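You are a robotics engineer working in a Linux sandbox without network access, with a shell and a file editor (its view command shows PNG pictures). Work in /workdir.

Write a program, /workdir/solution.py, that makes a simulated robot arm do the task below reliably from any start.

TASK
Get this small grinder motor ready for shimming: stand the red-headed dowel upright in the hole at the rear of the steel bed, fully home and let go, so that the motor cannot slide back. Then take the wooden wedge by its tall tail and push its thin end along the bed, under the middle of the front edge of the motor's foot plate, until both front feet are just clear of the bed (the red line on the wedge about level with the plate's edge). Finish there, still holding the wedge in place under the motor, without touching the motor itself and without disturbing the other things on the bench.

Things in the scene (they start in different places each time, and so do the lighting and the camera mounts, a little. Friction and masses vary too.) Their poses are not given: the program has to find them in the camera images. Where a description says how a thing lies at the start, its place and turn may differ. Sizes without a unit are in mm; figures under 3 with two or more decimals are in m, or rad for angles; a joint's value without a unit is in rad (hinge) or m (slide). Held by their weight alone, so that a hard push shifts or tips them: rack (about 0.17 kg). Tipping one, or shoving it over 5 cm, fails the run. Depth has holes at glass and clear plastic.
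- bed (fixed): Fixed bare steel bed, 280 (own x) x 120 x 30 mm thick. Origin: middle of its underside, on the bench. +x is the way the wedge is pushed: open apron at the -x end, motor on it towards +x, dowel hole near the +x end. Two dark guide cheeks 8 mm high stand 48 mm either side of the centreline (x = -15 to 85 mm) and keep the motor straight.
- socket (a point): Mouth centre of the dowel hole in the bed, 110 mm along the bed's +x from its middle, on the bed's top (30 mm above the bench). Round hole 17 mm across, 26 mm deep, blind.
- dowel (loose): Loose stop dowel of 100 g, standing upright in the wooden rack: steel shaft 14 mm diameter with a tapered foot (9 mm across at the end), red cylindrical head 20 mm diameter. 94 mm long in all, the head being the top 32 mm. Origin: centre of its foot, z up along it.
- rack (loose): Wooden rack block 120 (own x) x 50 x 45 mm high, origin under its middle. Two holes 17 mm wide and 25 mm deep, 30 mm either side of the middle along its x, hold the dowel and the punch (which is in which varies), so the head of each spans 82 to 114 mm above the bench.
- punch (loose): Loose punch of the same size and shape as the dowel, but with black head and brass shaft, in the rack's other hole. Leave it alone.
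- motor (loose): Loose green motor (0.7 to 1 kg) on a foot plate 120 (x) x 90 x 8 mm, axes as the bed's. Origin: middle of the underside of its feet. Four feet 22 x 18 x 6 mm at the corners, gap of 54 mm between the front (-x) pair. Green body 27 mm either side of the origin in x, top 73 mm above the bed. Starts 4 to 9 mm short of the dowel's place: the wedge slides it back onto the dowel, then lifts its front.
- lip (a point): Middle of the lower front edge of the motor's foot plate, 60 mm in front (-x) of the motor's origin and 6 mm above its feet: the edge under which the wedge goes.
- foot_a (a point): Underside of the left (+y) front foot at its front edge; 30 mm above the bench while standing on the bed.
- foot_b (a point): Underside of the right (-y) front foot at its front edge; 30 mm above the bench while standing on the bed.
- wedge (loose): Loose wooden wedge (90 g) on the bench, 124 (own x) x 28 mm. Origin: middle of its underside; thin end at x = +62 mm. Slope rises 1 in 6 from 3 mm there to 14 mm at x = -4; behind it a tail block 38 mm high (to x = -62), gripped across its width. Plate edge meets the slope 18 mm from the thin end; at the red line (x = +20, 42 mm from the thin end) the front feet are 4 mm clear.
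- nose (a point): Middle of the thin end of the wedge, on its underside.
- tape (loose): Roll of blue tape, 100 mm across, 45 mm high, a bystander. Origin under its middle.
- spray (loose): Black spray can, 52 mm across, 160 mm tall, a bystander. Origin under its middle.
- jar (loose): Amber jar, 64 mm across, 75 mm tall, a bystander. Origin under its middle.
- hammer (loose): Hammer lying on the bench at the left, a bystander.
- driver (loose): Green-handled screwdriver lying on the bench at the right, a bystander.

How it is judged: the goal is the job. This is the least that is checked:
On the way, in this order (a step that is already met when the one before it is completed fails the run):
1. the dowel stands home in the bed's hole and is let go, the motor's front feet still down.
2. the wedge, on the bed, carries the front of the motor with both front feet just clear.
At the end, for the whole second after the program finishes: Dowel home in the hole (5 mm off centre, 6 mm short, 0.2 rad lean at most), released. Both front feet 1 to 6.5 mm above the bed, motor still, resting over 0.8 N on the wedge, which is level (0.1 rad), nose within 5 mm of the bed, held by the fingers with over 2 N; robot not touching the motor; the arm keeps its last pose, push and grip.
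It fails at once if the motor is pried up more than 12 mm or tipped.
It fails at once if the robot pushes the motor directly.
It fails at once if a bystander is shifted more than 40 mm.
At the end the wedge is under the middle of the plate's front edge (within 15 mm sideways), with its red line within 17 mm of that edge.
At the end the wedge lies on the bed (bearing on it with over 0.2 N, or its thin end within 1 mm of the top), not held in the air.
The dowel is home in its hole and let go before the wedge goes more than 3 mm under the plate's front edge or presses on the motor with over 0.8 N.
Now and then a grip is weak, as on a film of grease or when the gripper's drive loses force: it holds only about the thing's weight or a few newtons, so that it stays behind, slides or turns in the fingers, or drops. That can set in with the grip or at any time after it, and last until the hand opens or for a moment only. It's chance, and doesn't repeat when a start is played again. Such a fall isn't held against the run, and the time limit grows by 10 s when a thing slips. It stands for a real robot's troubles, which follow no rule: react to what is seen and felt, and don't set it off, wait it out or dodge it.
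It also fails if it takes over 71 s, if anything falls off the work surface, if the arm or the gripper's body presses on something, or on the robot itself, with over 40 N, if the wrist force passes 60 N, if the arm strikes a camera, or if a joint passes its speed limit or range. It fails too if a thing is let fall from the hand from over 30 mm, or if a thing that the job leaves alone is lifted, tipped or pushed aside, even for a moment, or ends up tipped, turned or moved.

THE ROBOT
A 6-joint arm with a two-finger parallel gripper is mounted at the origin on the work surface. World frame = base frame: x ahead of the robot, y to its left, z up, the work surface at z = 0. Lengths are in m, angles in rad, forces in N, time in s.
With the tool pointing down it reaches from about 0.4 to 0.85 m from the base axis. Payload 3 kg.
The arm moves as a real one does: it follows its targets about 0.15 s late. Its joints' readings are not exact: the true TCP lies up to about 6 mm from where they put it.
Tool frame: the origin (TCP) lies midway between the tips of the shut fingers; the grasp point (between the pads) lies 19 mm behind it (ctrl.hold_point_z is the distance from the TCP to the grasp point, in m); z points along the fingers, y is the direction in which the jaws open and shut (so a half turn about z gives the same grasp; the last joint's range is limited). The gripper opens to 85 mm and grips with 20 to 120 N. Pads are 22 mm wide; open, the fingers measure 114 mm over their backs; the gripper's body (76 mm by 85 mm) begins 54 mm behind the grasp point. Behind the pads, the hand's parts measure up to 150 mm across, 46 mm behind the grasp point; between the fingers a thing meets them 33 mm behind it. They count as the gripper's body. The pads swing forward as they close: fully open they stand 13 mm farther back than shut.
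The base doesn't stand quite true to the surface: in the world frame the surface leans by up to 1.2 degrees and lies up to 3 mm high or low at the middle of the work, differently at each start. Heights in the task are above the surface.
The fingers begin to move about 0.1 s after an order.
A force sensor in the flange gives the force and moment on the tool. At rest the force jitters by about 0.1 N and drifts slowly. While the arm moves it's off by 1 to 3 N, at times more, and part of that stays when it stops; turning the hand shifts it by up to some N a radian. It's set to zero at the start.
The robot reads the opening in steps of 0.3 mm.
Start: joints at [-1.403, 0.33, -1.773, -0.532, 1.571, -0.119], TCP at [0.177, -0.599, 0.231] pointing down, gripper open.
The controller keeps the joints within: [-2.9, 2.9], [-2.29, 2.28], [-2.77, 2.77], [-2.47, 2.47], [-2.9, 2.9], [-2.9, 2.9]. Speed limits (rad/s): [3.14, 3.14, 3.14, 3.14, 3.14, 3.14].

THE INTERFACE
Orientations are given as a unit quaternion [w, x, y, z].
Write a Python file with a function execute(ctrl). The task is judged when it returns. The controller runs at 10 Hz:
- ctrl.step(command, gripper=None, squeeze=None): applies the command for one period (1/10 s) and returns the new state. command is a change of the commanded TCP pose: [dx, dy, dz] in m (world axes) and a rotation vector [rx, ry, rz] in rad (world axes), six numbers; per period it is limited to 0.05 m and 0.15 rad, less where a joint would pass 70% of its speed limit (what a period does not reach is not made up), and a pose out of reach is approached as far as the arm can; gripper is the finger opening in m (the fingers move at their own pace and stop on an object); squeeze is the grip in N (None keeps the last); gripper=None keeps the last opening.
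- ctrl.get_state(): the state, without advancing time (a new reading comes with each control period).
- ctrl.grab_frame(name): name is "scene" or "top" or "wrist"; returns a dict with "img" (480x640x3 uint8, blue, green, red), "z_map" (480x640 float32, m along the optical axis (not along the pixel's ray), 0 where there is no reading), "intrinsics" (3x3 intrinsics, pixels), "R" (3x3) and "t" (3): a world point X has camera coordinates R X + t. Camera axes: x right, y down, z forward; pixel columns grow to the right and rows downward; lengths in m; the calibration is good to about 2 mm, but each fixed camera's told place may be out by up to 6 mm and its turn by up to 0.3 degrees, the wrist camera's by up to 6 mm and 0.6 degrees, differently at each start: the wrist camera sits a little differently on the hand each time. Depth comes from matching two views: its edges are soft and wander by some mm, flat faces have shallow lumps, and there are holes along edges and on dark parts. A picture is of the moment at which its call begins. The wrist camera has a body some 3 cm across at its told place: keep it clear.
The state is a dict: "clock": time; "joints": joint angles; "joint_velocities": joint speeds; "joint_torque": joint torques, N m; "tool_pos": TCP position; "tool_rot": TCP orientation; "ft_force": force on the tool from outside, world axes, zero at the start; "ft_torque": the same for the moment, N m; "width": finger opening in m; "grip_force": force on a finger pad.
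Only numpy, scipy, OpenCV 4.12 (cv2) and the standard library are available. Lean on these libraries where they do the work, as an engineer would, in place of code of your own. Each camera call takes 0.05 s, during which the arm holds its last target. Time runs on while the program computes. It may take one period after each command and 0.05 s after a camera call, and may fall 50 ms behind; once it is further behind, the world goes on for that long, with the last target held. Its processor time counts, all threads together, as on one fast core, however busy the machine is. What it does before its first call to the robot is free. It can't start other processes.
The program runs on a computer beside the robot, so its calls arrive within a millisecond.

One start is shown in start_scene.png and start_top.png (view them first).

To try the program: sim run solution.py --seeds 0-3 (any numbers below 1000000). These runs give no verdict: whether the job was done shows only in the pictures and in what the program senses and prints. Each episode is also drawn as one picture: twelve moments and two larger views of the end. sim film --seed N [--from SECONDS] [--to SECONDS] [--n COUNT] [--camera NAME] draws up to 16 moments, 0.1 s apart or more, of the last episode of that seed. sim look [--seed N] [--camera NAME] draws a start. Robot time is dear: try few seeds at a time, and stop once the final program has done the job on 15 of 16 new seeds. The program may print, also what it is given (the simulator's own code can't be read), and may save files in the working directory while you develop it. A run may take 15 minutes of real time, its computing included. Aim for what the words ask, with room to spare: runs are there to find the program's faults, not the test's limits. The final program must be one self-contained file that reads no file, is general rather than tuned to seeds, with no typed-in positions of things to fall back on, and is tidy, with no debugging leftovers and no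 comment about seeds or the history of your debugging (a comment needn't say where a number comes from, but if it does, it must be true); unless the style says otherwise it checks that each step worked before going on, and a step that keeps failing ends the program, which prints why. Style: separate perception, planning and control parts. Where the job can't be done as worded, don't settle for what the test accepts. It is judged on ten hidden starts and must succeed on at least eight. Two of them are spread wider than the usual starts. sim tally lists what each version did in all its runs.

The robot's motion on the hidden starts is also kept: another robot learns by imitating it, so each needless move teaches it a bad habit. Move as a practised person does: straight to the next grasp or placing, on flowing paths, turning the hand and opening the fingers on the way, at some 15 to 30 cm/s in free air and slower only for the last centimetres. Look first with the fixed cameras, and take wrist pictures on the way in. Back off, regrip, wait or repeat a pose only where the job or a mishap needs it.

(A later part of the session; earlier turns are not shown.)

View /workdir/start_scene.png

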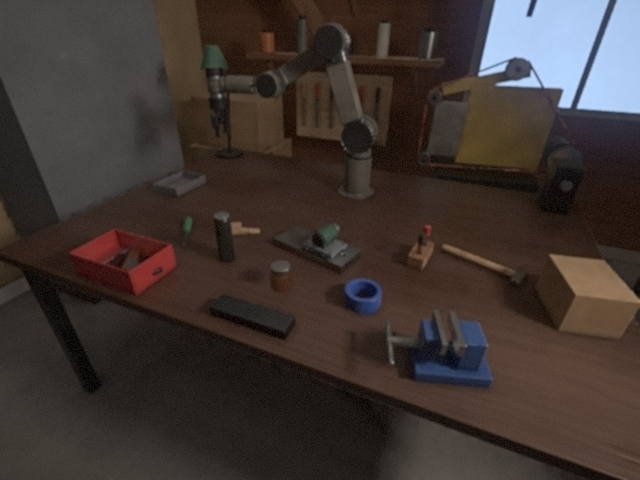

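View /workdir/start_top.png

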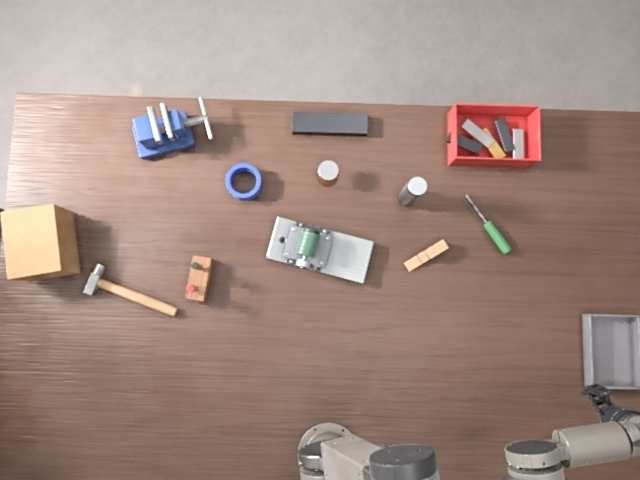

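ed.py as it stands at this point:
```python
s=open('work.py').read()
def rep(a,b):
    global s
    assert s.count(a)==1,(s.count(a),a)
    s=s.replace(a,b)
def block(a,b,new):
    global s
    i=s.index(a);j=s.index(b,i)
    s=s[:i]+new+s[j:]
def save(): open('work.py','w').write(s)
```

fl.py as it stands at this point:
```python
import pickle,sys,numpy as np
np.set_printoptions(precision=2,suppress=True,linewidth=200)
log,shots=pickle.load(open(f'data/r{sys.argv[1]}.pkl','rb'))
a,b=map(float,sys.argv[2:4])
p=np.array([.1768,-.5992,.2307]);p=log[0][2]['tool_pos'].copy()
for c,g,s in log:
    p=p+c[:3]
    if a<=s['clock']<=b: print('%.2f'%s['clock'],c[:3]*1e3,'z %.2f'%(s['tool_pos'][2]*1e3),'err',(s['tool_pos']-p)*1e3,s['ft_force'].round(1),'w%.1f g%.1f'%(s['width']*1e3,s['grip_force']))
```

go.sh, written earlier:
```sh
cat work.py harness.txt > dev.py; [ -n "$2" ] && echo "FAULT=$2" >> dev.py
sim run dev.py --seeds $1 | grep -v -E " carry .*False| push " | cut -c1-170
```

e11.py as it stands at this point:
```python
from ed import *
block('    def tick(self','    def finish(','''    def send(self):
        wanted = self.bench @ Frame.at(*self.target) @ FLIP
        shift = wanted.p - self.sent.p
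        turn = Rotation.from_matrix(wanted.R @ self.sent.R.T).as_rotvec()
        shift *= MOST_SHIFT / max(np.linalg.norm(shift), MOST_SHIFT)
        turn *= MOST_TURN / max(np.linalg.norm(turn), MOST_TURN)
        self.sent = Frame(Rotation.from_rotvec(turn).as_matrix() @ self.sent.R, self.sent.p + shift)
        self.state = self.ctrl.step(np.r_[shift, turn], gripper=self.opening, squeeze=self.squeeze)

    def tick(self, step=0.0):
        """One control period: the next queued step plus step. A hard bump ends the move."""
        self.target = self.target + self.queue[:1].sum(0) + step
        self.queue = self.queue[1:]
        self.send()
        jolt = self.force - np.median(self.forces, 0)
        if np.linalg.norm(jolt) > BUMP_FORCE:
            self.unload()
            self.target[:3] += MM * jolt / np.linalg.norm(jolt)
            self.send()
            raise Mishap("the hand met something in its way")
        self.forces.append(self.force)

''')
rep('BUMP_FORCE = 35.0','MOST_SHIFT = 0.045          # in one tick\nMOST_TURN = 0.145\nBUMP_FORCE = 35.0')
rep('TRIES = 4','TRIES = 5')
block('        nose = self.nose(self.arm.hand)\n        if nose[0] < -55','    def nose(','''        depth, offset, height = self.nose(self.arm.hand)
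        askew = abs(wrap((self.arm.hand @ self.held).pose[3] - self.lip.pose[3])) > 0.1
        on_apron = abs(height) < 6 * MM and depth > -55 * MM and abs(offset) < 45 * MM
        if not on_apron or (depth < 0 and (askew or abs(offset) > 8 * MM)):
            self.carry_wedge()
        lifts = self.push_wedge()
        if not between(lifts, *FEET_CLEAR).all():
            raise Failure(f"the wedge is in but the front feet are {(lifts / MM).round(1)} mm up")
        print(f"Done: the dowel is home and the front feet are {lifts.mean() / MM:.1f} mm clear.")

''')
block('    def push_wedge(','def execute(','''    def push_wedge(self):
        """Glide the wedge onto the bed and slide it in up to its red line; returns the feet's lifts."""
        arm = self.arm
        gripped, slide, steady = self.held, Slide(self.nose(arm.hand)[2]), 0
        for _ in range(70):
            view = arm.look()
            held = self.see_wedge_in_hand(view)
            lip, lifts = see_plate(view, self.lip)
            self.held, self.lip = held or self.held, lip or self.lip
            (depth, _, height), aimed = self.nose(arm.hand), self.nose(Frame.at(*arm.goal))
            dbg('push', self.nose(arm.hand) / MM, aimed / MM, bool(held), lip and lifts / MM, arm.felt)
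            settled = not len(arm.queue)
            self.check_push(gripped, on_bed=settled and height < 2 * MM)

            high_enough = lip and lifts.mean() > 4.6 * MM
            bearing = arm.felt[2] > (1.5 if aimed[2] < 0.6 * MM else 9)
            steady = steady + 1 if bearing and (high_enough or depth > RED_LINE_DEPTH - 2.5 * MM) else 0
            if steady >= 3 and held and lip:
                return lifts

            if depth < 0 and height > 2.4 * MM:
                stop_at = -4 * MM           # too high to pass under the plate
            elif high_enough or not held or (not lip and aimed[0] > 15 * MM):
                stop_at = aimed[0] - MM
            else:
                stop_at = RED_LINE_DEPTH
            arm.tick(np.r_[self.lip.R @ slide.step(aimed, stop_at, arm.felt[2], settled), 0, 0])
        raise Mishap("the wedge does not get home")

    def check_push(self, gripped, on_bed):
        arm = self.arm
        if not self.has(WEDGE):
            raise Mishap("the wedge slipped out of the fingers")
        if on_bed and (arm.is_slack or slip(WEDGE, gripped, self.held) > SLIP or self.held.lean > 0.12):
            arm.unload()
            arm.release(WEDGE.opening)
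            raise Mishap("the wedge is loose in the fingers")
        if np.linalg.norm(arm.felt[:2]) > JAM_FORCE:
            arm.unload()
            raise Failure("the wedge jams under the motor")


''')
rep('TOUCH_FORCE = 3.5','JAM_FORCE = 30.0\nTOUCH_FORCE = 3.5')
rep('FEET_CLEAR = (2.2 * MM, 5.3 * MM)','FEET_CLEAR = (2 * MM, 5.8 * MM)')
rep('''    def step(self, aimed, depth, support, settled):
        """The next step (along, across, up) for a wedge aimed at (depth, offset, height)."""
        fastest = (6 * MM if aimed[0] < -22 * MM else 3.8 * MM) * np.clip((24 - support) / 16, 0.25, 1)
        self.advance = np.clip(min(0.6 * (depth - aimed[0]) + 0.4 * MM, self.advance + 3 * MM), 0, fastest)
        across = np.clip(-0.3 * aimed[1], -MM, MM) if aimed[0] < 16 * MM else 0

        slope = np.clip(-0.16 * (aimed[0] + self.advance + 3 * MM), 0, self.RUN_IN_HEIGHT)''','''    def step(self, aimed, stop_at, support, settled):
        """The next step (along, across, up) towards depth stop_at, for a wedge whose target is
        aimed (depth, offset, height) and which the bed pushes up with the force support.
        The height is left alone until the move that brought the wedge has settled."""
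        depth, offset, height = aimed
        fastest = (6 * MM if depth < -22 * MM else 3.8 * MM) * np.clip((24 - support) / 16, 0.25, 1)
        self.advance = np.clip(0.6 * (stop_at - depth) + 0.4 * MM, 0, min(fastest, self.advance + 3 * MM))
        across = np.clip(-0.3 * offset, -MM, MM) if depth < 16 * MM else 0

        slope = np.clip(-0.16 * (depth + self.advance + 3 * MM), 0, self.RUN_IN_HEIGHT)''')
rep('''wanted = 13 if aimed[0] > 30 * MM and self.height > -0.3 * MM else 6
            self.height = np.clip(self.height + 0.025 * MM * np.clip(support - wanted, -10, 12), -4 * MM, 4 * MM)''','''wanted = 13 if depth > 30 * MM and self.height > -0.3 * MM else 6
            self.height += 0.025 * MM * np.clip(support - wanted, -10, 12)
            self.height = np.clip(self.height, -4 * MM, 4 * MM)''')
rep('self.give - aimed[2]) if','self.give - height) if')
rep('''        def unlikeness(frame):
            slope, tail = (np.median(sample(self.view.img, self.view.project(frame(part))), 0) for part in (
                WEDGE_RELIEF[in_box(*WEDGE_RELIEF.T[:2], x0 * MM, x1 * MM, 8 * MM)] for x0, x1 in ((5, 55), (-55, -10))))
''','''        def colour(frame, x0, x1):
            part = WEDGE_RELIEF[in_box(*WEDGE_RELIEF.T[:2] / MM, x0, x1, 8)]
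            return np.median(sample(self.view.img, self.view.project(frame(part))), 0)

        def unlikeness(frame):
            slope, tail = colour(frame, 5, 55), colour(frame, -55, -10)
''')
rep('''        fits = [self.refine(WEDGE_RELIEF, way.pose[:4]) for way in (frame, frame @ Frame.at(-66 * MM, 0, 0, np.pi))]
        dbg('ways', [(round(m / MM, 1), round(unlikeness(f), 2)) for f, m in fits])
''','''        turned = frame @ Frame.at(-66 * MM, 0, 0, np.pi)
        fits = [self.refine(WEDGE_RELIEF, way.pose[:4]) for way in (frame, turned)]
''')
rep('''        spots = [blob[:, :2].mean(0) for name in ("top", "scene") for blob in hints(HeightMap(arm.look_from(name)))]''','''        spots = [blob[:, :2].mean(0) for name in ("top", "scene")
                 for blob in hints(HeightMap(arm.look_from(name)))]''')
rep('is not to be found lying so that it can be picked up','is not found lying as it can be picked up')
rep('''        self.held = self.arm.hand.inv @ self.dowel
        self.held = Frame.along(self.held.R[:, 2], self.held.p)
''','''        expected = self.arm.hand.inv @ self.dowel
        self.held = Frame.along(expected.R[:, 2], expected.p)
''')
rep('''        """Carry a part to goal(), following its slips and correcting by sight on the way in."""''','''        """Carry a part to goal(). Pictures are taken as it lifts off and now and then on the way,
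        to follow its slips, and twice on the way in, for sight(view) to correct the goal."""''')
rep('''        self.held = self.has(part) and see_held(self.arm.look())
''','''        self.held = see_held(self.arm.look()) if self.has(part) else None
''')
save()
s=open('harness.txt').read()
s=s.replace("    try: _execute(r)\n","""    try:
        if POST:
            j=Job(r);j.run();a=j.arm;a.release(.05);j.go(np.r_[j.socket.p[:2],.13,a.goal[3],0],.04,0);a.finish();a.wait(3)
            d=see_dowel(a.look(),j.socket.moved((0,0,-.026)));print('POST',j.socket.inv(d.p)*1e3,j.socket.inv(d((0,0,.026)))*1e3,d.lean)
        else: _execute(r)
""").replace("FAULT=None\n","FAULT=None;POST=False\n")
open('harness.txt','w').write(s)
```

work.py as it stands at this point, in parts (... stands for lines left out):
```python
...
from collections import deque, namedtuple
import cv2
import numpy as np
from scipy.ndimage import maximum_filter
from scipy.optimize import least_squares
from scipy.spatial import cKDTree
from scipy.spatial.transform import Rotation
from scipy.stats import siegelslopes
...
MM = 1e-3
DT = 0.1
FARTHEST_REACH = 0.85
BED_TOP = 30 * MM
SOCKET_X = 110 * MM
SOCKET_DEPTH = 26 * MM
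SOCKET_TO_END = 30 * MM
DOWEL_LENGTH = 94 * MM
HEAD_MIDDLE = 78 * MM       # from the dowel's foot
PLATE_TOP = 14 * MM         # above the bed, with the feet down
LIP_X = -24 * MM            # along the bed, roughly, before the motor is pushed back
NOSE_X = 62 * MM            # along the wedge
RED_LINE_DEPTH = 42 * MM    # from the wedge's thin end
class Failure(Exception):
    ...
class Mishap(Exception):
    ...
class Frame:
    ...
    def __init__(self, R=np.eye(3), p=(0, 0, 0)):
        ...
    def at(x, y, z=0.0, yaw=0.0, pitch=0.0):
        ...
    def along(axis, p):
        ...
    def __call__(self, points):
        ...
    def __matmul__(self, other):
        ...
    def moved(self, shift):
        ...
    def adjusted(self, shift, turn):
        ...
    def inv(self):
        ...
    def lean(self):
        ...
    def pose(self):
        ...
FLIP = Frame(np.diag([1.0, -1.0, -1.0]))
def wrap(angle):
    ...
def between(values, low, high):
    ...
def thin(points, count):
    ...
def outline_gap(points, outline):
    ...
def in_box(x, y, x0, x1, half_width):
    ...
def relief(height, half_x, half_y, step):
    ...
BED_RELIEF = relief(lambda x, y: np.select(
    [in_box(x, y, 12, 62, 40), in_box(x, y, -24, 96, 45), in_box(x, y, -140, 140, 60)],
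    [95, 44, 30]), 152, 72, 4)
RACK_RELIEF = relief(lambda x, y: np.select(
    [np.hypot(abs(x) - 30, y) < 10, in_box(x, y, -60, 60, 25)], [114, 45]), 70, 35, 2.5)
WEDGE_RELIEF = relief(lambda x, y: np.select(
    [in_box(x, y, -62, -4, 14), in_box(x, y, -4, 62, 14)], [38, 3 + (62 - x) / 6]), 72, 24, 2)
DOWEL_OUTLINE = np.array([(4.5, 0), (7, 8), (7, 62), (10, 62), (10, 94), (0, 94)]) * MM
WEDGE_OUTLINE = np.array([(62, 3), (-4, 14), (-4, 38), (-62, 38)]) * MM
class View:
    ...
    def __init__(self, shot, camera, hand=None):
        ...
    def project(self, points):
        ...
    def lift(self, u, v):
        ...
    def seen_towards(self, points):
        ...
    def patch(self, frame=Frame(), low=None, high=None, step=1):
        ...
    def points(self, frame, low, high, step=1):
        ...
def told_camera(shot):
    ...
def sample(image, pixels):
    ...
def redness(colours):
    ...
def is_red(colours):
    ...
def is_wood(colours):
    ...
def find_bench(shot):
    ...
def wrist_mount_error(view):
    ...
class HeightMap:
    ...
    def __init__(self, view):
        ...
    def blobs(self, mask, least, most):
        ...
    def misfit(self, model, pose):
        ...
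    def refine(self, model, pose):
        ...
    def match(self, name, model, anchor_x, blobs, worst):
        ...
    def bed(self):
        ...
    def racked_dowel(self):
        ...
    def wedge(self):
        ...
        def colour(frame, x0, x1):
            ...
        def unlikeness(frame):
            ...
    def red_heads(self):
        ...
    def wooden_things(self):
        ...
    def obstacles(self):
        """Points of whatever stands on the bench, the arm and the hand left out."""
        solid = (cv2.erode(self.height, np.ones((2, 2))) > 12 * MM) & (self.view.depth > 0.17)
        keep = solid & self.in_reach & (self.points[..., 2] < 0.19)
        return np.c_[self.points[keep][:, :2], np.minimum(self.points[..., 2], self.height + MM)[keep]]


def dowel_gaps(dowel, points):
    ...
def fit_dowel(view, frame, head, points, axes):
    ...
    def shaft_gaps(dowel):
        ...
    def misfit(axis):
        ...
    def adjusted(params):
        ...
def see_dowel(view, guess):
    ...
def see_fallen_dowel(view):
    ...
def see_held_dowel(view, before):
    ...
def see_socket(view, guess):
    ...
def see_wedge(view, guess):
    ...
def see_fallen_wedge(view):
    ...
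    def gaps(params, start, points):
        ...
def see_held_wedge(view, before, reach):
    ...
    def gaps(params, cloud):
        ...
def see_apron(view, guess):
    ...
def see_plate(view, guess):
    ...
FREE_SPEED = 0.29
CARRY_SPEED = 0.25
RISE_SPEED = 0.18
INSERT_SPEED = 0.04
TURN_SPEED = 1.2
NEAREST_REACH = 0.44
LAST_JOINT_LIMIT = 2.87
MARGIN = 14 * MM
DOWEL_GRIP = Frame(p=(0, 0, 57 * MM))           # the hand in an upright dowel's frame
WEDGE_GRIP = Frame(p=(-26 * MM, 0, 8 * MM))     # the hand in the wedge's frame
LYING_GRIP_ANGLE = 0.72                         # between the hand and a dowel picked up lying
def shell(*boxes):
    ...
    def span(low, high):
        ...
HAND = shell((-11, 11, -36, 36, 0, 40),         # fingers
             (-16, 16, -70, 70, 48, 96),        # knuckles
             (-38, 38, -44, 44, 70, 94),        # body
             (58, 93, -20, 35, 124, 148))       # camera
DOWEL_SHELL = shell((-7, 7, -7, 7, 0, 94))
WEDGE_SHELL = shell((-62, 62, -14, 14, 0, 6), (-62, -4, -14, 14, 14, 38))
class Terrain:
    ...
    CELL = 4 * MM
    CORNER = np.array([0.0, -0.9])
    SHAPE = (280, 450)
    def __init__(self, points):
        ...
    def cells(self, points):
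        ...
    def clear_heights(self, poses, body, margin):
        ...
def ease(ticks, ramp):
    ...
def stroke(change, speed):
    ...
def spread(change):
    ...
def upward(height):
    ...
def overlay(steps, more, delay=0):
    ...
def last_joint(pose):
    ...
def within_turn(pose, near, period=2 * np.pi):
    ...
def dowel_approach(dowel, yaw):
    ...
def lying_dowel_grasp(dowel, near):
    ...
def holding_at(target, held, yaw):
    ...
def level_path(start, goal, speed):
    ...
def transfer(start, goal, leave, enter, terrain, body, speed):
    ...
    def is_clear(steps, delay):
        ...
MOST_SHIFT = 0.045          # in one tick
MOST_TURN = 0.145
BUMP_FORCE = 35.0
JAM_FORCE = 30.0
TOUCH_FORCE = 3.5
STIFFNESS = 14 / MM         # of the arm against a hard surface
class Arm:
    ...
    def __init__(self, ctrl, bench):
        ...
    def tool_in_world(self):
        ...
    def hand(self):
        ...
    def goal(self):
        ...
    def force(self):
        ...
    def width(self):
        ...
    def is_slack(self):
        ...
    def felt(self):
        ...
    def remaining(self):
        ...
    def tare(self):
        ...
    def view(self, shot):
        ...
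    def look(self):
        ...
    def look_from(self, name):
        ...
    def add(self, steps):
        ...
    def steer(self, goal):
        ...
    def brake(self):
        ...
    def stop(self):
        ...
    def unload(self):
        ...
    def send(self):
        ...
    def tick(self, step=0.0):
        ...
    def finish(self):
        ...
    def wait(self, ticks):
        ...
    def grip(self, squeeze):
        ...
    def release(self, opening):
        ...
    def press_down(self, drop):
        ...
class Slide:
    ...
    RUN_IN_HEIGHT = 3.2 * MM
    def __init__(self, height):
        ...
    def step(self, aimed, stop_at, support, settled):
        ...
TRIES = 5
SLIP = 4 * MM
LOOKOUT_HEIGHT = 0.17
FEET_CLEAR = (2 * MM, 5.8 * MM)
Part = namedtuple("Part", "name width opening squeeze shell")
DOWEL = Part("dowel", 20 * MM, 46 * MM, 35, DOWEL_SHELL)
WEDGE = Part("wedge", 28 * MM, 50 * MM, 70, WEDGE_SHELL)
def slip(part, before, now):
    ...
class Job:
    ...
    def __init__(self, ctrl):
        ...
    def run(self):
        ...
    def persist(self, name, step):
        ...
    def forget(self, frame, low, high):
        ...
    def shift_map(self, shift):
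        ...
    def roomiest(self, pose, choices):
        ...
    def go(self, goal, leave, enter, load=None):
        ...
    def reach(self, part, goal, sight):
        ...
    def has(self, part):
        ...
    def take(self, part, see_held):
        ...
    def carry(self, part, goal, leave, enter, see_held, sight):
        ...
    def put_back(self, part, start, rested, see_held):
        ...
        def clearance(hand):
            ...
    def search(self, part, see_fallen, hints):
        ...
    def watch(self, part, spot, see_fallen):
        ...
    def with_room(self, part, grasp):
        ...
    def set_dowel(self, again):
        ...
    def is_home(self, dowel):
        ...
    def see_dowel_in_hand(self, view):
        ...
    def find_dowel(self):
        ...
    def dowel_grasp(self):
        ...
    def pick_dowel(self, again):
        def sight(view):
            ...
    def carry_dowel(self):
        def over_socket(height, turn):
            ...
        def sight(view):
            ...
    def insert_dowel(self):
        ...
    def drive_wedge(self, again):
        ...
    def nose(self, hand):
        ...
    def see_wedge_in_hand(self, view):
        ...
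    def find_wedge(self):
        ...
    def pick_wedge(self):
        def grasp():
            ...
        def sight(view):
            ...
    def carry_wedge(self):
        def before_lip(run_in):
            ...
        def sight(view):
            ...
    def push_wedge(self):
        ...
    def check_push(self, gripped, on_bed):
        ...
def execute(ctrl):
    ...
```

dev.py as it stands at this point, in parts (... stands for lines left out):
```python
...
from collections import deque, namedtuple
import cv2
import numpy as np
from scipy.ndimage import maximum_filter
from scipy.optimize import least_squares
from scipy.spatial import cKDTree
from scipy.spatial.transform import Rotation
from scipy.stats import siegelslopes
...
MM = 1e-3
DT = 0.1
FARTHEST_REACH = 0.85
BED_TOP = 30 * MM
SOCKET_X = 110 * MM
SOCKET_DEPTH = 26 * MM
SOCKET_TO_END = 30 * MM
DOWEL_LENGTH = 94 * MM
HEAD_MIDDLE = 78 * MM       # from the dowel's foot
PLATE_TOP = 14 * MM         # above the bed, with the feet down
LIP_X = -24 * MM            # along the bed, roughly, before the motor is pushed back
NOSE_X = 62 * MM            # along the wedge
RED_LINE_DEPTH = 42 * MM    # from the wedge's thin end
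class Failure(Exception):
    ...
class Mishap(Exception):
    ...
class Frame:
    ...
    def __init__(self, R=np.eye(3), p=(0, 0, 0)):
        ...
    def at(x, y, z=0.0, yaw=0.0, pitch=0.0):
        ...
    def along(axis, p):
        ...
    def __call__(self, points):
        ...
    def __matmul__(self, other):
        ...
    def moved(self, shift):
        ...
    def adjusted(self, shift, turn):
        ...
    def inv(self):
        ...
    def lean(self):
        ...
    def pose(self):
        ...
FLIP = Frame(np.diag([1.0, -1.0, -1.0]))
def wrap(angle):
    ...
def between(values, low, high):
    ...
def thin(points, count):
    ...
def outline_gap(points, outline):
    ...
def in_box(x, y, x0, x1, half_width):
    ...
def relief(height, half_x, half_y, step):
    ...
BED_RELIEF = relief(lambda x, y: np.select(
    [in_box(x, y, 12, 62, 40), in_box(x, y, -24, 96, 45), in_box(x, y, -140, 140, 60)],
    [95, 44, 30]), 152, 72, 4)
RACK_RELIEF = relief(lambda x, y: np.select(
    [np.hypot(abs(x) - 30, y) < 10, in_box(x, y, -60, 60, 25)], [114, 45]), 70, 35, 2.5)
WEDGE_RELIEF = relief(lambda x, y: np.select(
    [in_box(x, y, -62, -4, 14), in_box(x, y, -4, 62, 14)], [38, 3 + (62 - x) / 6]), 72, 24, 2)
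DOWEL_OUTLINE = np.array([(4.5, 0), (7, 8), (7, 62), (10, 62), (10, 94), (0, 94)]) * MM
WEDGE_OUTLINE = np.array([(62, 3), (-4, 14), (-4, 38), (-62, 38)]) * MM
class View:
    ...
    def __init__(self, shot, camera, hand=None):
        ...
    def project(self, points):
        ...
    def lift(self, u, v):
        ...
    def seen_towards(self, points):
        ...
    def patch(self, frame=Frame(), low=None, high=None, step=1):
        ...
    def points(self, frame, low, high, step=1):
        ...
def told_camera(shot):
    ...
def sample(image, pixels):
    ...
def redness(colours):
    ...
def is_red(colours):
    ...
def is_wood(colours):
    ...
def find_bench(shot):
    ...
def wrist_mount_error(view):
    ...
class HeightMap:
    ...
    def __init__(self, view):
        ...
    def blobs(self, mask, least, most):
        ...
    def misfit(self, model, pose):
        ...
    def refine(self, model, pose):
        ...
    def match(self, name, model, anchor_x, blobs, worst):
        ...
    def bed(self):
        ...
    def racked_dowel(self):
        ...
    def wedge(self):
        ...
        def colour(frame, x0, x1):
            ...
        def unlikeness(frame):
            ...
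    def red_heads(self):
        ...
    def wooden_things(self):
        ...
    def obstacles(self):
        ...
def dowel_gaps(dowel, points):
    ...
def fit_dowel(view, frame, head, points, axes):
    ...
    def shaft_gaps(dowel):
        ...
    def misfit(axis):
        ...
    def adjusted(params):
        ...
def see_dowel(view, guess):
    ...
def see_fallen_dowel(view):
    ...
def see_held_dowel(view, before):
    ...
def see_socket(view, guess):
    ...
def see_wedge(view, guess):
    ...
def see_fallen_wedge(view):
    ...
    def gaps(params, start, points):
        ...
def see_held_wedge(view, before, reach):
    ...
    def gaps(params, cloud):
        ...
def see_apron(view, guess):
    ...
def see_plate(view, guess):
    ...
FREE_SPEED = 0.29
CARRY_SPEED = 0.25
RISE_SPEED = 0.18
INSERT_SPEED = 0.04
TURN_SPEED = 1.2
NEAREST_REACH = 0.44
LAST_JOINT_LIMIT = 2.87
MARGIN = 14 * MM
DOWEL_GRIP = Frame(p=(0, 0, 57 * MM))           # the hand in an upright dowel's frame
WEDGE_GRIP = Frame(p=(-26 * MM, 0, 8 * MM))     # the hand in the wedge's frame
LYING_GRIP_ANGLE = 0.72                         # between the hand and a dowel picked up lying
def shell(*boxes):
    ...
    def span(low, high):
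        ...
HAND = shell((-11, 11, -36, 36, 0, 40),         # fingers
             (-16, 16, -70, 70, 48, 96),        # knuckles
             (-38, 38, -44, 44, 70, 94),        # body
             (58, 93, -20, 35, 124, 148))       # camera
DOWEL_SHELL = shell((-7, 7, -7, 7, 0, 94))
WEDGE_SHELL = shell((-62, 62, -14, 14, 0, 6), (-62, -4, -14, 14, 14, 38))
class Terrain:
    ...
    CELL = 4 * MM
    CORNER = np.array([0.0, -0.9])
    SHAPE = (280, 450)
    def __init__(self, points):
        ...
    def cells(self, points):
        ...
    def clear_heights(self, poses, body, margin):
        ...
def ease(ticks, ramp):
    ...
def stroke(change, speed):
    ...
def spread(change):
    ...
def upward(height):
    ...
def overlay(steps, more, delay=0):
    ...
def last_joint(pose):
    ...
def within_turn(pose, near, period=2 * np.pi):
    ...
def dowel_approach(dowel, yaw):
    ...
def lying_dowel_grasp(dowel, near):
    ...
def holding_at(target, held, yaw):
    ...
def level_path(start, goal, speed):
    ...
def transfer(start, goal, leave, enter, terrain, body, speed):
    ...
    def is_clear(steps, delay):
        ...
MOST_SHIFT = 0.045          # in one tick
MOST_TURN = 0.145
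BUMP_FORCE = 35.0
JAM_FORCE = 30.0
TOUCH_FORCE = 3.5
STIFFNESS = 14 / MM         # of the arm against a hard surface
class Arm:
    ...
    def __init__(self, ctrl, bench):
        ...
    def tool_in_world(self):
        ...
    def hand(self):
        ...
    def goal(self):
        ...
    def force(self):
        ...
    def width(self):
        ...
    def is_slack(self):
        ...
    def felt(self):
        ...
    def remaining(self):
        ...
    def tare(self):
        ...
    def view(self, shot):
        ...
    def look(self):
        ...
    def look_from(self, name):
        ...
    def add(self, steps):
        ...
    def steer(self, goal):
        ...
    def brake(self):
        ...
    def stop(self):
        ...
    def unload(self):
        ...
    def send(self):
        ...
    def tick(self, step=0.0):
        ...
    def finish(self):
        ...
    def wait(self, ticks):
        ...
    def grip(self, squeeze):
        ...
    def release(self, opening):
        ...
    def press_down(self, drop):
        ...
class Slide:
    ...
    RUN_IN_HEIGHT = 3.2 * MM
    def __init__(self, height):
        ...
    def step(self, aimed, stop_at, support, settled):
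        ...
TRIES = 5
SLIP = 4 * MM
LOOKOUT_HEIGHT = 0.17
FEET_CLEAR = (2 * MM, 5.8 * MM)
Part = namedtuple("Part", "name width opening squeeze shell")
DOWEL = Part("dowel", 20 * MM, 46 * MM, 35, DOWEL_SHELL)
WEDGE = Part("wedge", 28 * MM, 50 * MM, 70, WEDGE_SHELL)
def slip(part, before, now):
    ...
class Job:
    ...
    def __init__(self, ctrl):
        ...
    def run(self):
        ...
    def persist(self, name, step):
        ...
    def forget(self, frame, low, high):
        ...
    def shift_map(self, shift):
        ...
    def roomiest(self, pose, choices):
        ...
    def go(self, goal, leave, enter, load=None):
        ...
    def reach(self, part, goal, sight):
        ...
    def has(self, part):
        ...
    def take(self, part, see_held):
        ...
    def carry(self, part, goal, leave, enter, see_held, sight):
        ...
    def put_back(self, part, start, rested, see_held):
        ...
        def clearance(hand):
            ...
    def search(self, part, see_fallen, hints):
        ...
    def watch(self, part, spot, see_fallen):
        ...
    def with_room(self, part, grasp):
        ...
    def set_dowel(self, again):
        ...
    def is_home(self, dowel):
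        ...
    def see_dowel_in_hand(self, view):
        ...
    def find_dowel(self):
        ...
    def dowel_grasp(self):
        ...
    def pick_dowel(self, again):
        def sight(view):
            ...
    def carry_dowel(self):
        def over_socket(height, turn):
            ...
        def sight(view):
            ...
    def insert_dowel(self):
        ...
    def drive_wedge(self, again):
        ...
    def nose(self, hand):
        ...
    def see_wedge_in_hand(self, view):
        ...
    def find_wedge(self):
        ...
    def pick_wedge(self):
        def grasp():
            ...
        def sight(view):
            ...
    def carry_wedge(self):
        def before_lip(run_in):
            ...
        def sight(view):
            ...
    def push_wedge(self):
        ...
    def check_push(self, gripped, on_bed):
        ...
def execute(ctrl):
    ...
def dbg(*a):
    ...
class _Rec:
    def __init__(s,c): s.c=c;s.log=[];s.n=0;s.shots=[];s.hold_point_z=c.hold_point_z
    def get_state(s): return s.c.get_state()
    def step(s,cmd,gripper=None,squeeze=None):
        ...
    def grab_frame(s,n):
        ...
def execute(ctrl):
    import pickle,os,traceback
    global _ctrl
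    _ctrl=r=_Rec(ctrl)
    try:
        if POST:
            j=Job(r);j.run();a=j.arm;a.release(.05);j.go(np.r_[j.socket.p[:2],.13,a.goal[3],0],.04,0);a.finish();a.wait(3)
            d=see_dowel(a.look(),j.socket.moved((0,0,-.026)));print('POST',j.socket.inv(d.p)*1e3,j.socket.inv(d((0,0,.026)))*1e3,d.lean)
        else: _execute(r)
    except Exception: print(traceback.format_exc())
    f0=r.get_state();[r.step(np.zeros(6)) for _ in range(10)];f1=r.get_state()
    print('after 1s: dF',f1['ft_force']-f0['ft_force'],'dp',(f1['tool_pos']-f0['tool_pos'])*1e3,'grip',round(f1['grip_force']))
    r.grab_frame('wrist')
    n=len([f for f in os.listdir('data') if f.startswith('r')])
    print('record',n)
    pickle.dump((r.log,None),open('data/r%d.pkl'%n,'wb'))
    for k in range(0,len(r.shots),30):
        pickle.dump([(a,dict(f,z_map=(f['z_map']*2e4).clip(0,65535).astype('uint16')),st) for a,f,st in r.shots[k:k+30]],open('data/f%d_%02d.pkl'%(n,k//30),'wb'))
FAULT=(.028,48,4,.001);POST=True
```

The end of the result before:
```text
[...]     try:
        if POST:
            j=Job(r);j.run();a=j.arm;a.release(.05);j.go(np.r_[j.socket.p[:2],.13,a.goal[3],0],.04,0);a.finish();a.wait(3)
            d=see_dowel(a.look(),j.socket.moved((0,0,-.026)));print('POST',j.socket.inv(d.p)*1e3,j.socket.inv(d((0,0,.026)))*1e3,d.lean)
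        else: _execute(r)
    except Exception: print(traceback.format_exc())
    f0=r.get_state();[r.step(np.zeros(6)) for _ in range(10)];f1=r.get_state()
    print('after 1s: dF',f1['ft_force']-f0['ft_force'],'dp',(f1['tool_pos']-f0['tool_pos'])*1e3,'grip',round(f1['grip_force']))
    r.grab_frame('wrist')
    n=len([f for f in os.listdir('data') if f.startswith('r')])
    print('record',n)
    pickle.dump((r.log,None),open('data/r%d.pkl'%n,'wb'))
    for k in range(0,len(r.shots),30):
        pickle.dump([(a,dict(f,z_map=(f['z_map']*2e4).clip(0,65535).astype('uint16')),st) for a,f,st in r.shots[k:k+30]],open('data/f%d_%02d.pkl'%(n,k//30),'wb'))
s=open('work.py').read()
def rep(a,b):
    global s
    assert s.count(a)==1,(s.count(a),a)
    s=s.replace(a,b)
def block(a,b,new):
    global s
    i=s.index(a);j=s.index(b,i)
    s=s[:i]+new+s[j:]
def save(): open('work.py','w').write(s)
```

```bash
cd /workdir; cat > e40.py <<'E'
from ed import *
rep('''        gripped, slide, steady = self.held, Slide(self.nose(arm.hand)[2]), 0
        for _ in range(70):
''','''        gripped, slide, steady = self.held, Slide(self.nose(arm.hand)[2]), 0
        full_depth, last_depth = RED_LINE_DEPTH, -np.inf
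        for _ in range(70):
''')
rep('''            steady = steady + 1 if bearing and (high_enough or depth > RED_LINE_DEPTH - 2.5 * MM) else 0
            if steady >= 3 and held and lip:
                return lifts

''','''            home = high_enough or depth > RED_LINE_DEPTH - 2.5 * MM
            steady = steady + 1 if bearing and home else 0
            if steady >= 3 and held and lip:
                return lifts
            if not home and aimed[0] > full_depth and depth < last_depth + 0.3 * MM:
                full_depth = min(full_depth + MM, RED_LINE_DEPTH + 6 * MM)      # the joints stick
            last_depth = depth

''')
rep('''                stop_at = RED_LINE_DEPTH
''','''                stop_at = full_depth
''')
save()
E
python3 e40.py; cat t10.py; cat sh.py; python3 fl.py 25 0 100 | tail -5
```

```text
import work
from work import *
from sh import shots
work.dbg=lambda*a:0
np.set_printoptions(precision=2,suppress=True,linewidth=150)
class C:
    def __init__(s,S): s.S=S
    def grab_frame(s,n): return s.S[0 if n=='top' else 1][1]
    def get_state(s): return s.S[1][2]
A,B,S=shots(24),shots(25),shots(26)
k=[i for i,s in enumerate(S) if s[2]['clock']>24][0]
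cv2.imwrite('pics/m.png',np.vstack([np.hstack([A[-1][1]['img'],B[-1][1]['img']]),np.hstack([S[k][1]['img'],S[k+40][1]['img']])]))
j=Job(C(S));j.arm.state=S[k][2];v=j.arm.view(S[k][1]);j.lip=see_plate(v,j.lip)[0];j.held=WEDGE_GRIP.inv
for n,f,s in S[k-14:k+45:2]:
    j.arm.state=s;v=j.arm.view(f);h=j.see_wedge_in_hand(v);l,lf=see_plate(v,j.lip);j.held=h or j.held;j.lip=l or j.lip
    print(round(s['clock'],2),j.nose(v.hand)*1e3,h and h.pose*1e3,l and lf*1e3,s['ft_force'],round(s['grip_force']))
import pickle,glob,sys,cv2,numpy as np
def shots(r):
    out=[]
    for f in sorted(glob.glob(f'data/f{r}_*.pkl')):
        out+=[(a,dict(x,z_map=(x['z_map']/2e4).astype('float32')),s) for a,x,s in pickle.load(open(f,'rb'))]
    return out
if __name__=='__main__':
    S=shots(sys.argv[1]);a,b=map(float,sys.argv[2:4]);S=[s for s in S if a<=s[2]['clock']<=b]
    S=[S[int(i)] for i in np.linspace(0,len(S)-1,min(9,len(S)))];ims=[]
    for n,f,s in S:
        im=f['img'].copy();cv2.putText(im,'%.2f'%s['clock'],(5,20),0,.7,(255,255,255));ims.append(im)
    while len(ims)%3: ims.append(ims[0]*0)
    cv2.imwrite('pics/m.png',np.vstack([np.hstack(ims[i:i+3]) for i in range(0,len(ims),3)]))
10.09 [0. 0. 0.] z 167.51 err [ 0.08 -0.44  0.59] [ 1.7 -0.4  0.4] w45.9 g0.0
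10.19 [0. 0. 0.] z 167.49 err [ 0.07 -0.45  0.57] [ 1.7 -0.3  0.6] w45.9 g0.0
10.29 [0. 0. 0.] z 167.49 err [ 0.06 -0.45  0.57] [ 1.5 -0.4  0.4] w45.9 g0.0
10.39 [0. 0. 0.] z 167.48 err [ 0.06 -0.43  0.57] [ 1.9 -0.1  0.6] w45.9 g0.0
10.49 [0. 0. 0.] z 167.49 err [ 0.06 -0.43  0.58] [ 2.  -0.3  0.4] w45.9 g0.0
```

```bash
cd /workdir; cat > t11.py <<'E'
import work
from work import *
from sh import shots
work.dbg=lambda*a:0
np.set_printoptions(precision=2,suppress=True,linewidth=150)
class C:
    def __init__(s,S): s.S=S
    def grab_frame(s,n): return s.S[0 if n=='top' else 1][1]
    def get_state(s): return s.S[1][2]
S=shots(25)
j=Job(C(S));j.arm.state=S[-1][2];v=j.arm.view(S[-1][1])
d=see_fallen_dowel(v);print(d.pose*1e3,d.lean)
around=HeightMap(v).obstacles();gaps=cKDTree(d(DOWEL_SHELL)).query(around,distance_upper_bound=.02)[0]
T=Terrain(around[gaps>.014])
for ang in (.6,.72,.85,1.0,1.2):
    work.LYING_GRIP_ANGLE=ang
    g=lying_dowel_grasp(d,j.socket.pose[3]);print(ang,g, last_joint(g))
    P=Frame.at(*g)(HAND);gr=maximum_filter(T.heights,1);l=gr[T.cells(P)]-P[:,2];k=l.argmax()
    print(l.max()*1e3,HAND[k]*1e3,P[k]*1e3,gr[T.cells(P)][k])
work.LYING_GRIP_ANGLE=.72
g=lying_dowel_grasp(d,j.socket.pose[3]);im=v.img.copy()
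for u in v.project(Frame.at(*g)(HAND)): cv2.circle(im,tuple(int(x) for x in u),2,(0,255,0),-1)
cv2.imwrite('pics/m.png',np.hstack([im,S[0][1]['img']]))
E
python3 t11.py
```

View /workdir/pics/m.png

```text
[ 555.55  405.51   10.62 -875.92 1491.79] 1.5308395763559126
0.6 [ 0.6   0.35  0.01  2.2  -0.93] -2.2916436578695594
133.53112958365423 [-11.  36.  10.] [576.81 314.77  11.71] 0.14524006843566895
0.72 [ 0.6   0.35  0.01  2.2  -0.81] -2.191371311407159
132.61383613252903 [-11.  36.  10.] [576.35 315.4   12.63] 0.14524006843566895
0.85 [ 0.6   0.35  0.01  2.2  -0.68] -2.098717585773689
120.33759144165762 [-11.  36.  40.] [586.87 300.87  36.82] 0.15715670378877664
1.0 [ 0.6   0.35  0.01  2.2  -0.53] -2.0080142892468027
122.25509043614133 [-11.  36.  20.] [578.04 313.07  22.98] 0.14524006843566895
1.2 [ 0.6   0.35  0.01  2.2  -0.33] -1.9069476507706793
111.12963855075073 [-11.  36.  30.] [577.82 313.37  34.11] 0.14524006843566895
```

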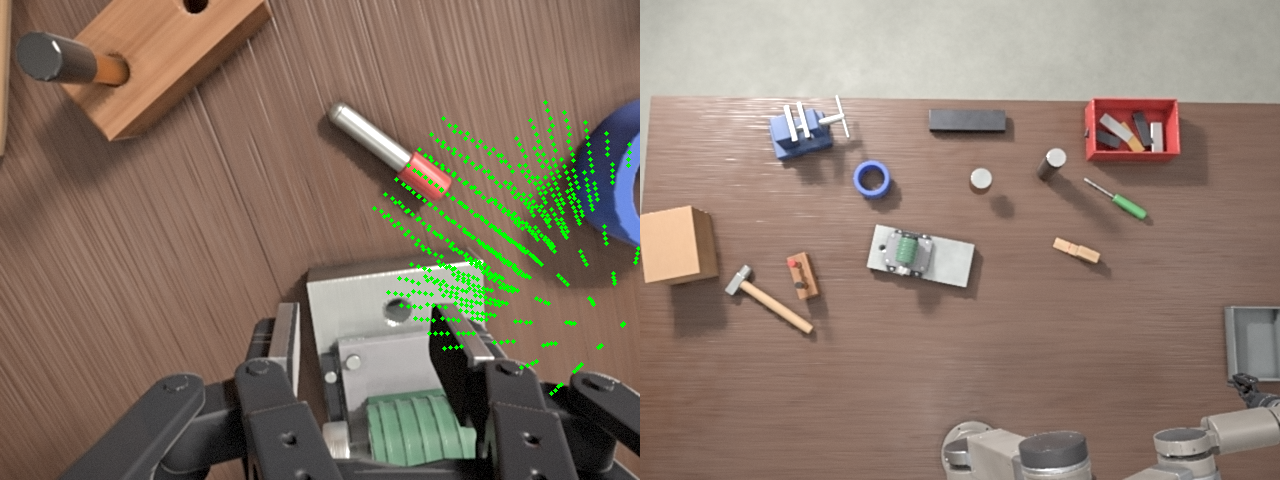

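```bash
cd /workdir; cat > e41.py <<'E'
from ed import *
rep('''        solid = (cv2.erode(self.height, np.ones((2, 2))) > 12 * MM) & (self.view.depth > 0.17)
''','''        fingers = cv2.dilate(np.uint8(between(self.view.depth, MM, 0.17)), np.ones((25, 25)))
        solid = (cv2.erode(self.height, np.ones((2, 2))) > 12 * MM) & (self.view.depth > 0) & (fingers == 0)
''')
save()
E
python3 e41.py; python3 t11.py; bash go.sh 13 "(.028,48,4,.001)"; bash go.sh 12 "(.02,14,2,.008)"
```

```text
[ 555.55  405.51   10.62 -875.92 1491.79] 1.5308395763559126
0.6 [ 0.6   0.35  0.01  2.2  -0.93] -2.2916436578695594
8.854639324423628 [-38.  44.  70.] [608.01 258.04  25.88] 0.034735940396785736
0.72 [ 0.6   0.35  0.01  2.2  -0.81] -2.191371311407159
-0.04588538670379644 [-38.  44.  70.] [606.29 260.41  34.39] 0.03434237590250144
0.85 [ 0.6   0.35  0.01  2.2  -0.68] -2.098717585773689
-5.0095603135758004 [-16.    46.67  48.  ] [583.46 287.39  39.89] 0.03487868006360806
1.0 [ 0.6   0.35  0.01  2.2  -0.53] -2.0080142892468027
-5.737331346870249 [-11. -36.   0.] [630.42 363.49   5.74] 0.0
1.2 [ 0.6   0.35  0.01  2.2  -0.33] -1.9069476507706793
-5.737331346870248 [-11. -36.   0.] [630.42 363.49   5.74] 0.0
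seed 13: ran (26.12 s, 0.17 s of it while the program computed)
  peaks (forces smoothed over 0.04 s; joint_speed as a share of its limit): {'wrist_N': 16.13, 'joint_speed': 0.31}
  printed:
    5.62 take 0.0192 34.8294 [  0.6  -0.2 -58.3  -0.  -11.6]
    9.62 inserted [  0.   -0.7 -25.9] [  0.7  -0.1 -58.3  -0.  -13.2]
    9.88 released (array([  0.2,  -1.2, -25.7]), np.float64(0.026723955763279548))
    14.22 take 0.027 70.7919 [25.6  0.1 -9.2  8.8 -2.4]
    Trouble driving the wedge: the wedge is loose in the fingers.
    22.07 take 0.027 69.4478 [26.2  1.2 -8.4 -4.8 -0.5]
    Done: the dowel is home and the front feet are 4.4 mm clear.
    after 1s: dF [-0.2  0.3 -0.2] dp [-0.  0. -0.] grip 72
    record 27
seed 13 drawn, picture: /workdir/pics/film_73_13.png
1 run
seed 12: ran (29.7 s, 0.25 s of it while the program computed)
  peaks (forces smoothed over 0.04 s; joint_speed as a share of its limit): {'wrist_N': 11.04, 'joint_speed': 0.4}
  printed:
    5.89 take 0.0192 34.9692 [  0.4   0.9 -58.1   0.   -5.6]
    7.34 carry [  0.7   1.  -64.3   0.1  -7.9] True 37.982
    Trouble setting the dowel: the dowel slipped out of the fingers.
    9.10 search (array([ 558. ,  412.2,   10.5, -747.8, 1507.3]), np.float64(1.52586387931621))
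    9.35 search (array([ 557.8,  412. ,   10.7, -748.3, 1515.9]), np.float64(1.5319543776496969))
    12.15 take 0.0181 35.7 [  44.6    0.3  -55.     1.9 -720. ]
    16.45 inserted [  0.   -0.3 -26. ] [  44.4    0.4  -55.4    1.9 -711.7]
    16.80 released (array([  0.3,  -0.3, -26.1]), np.float64(0.011085565393227385))
    20.95 take 0.027 71.0148 [24.1  0.1 -9.6  7.1  7.6]
    Done: the dowel is home and the front feet are 3.9 mm clear.
    after 1s: dF [-1.  -0.3  2.6] dp [ 0.1  0.1 -0. ] grip 71
    record 28
seed 12 drawn, picture: /workdir/pics/film_74_12.png
1 run
```

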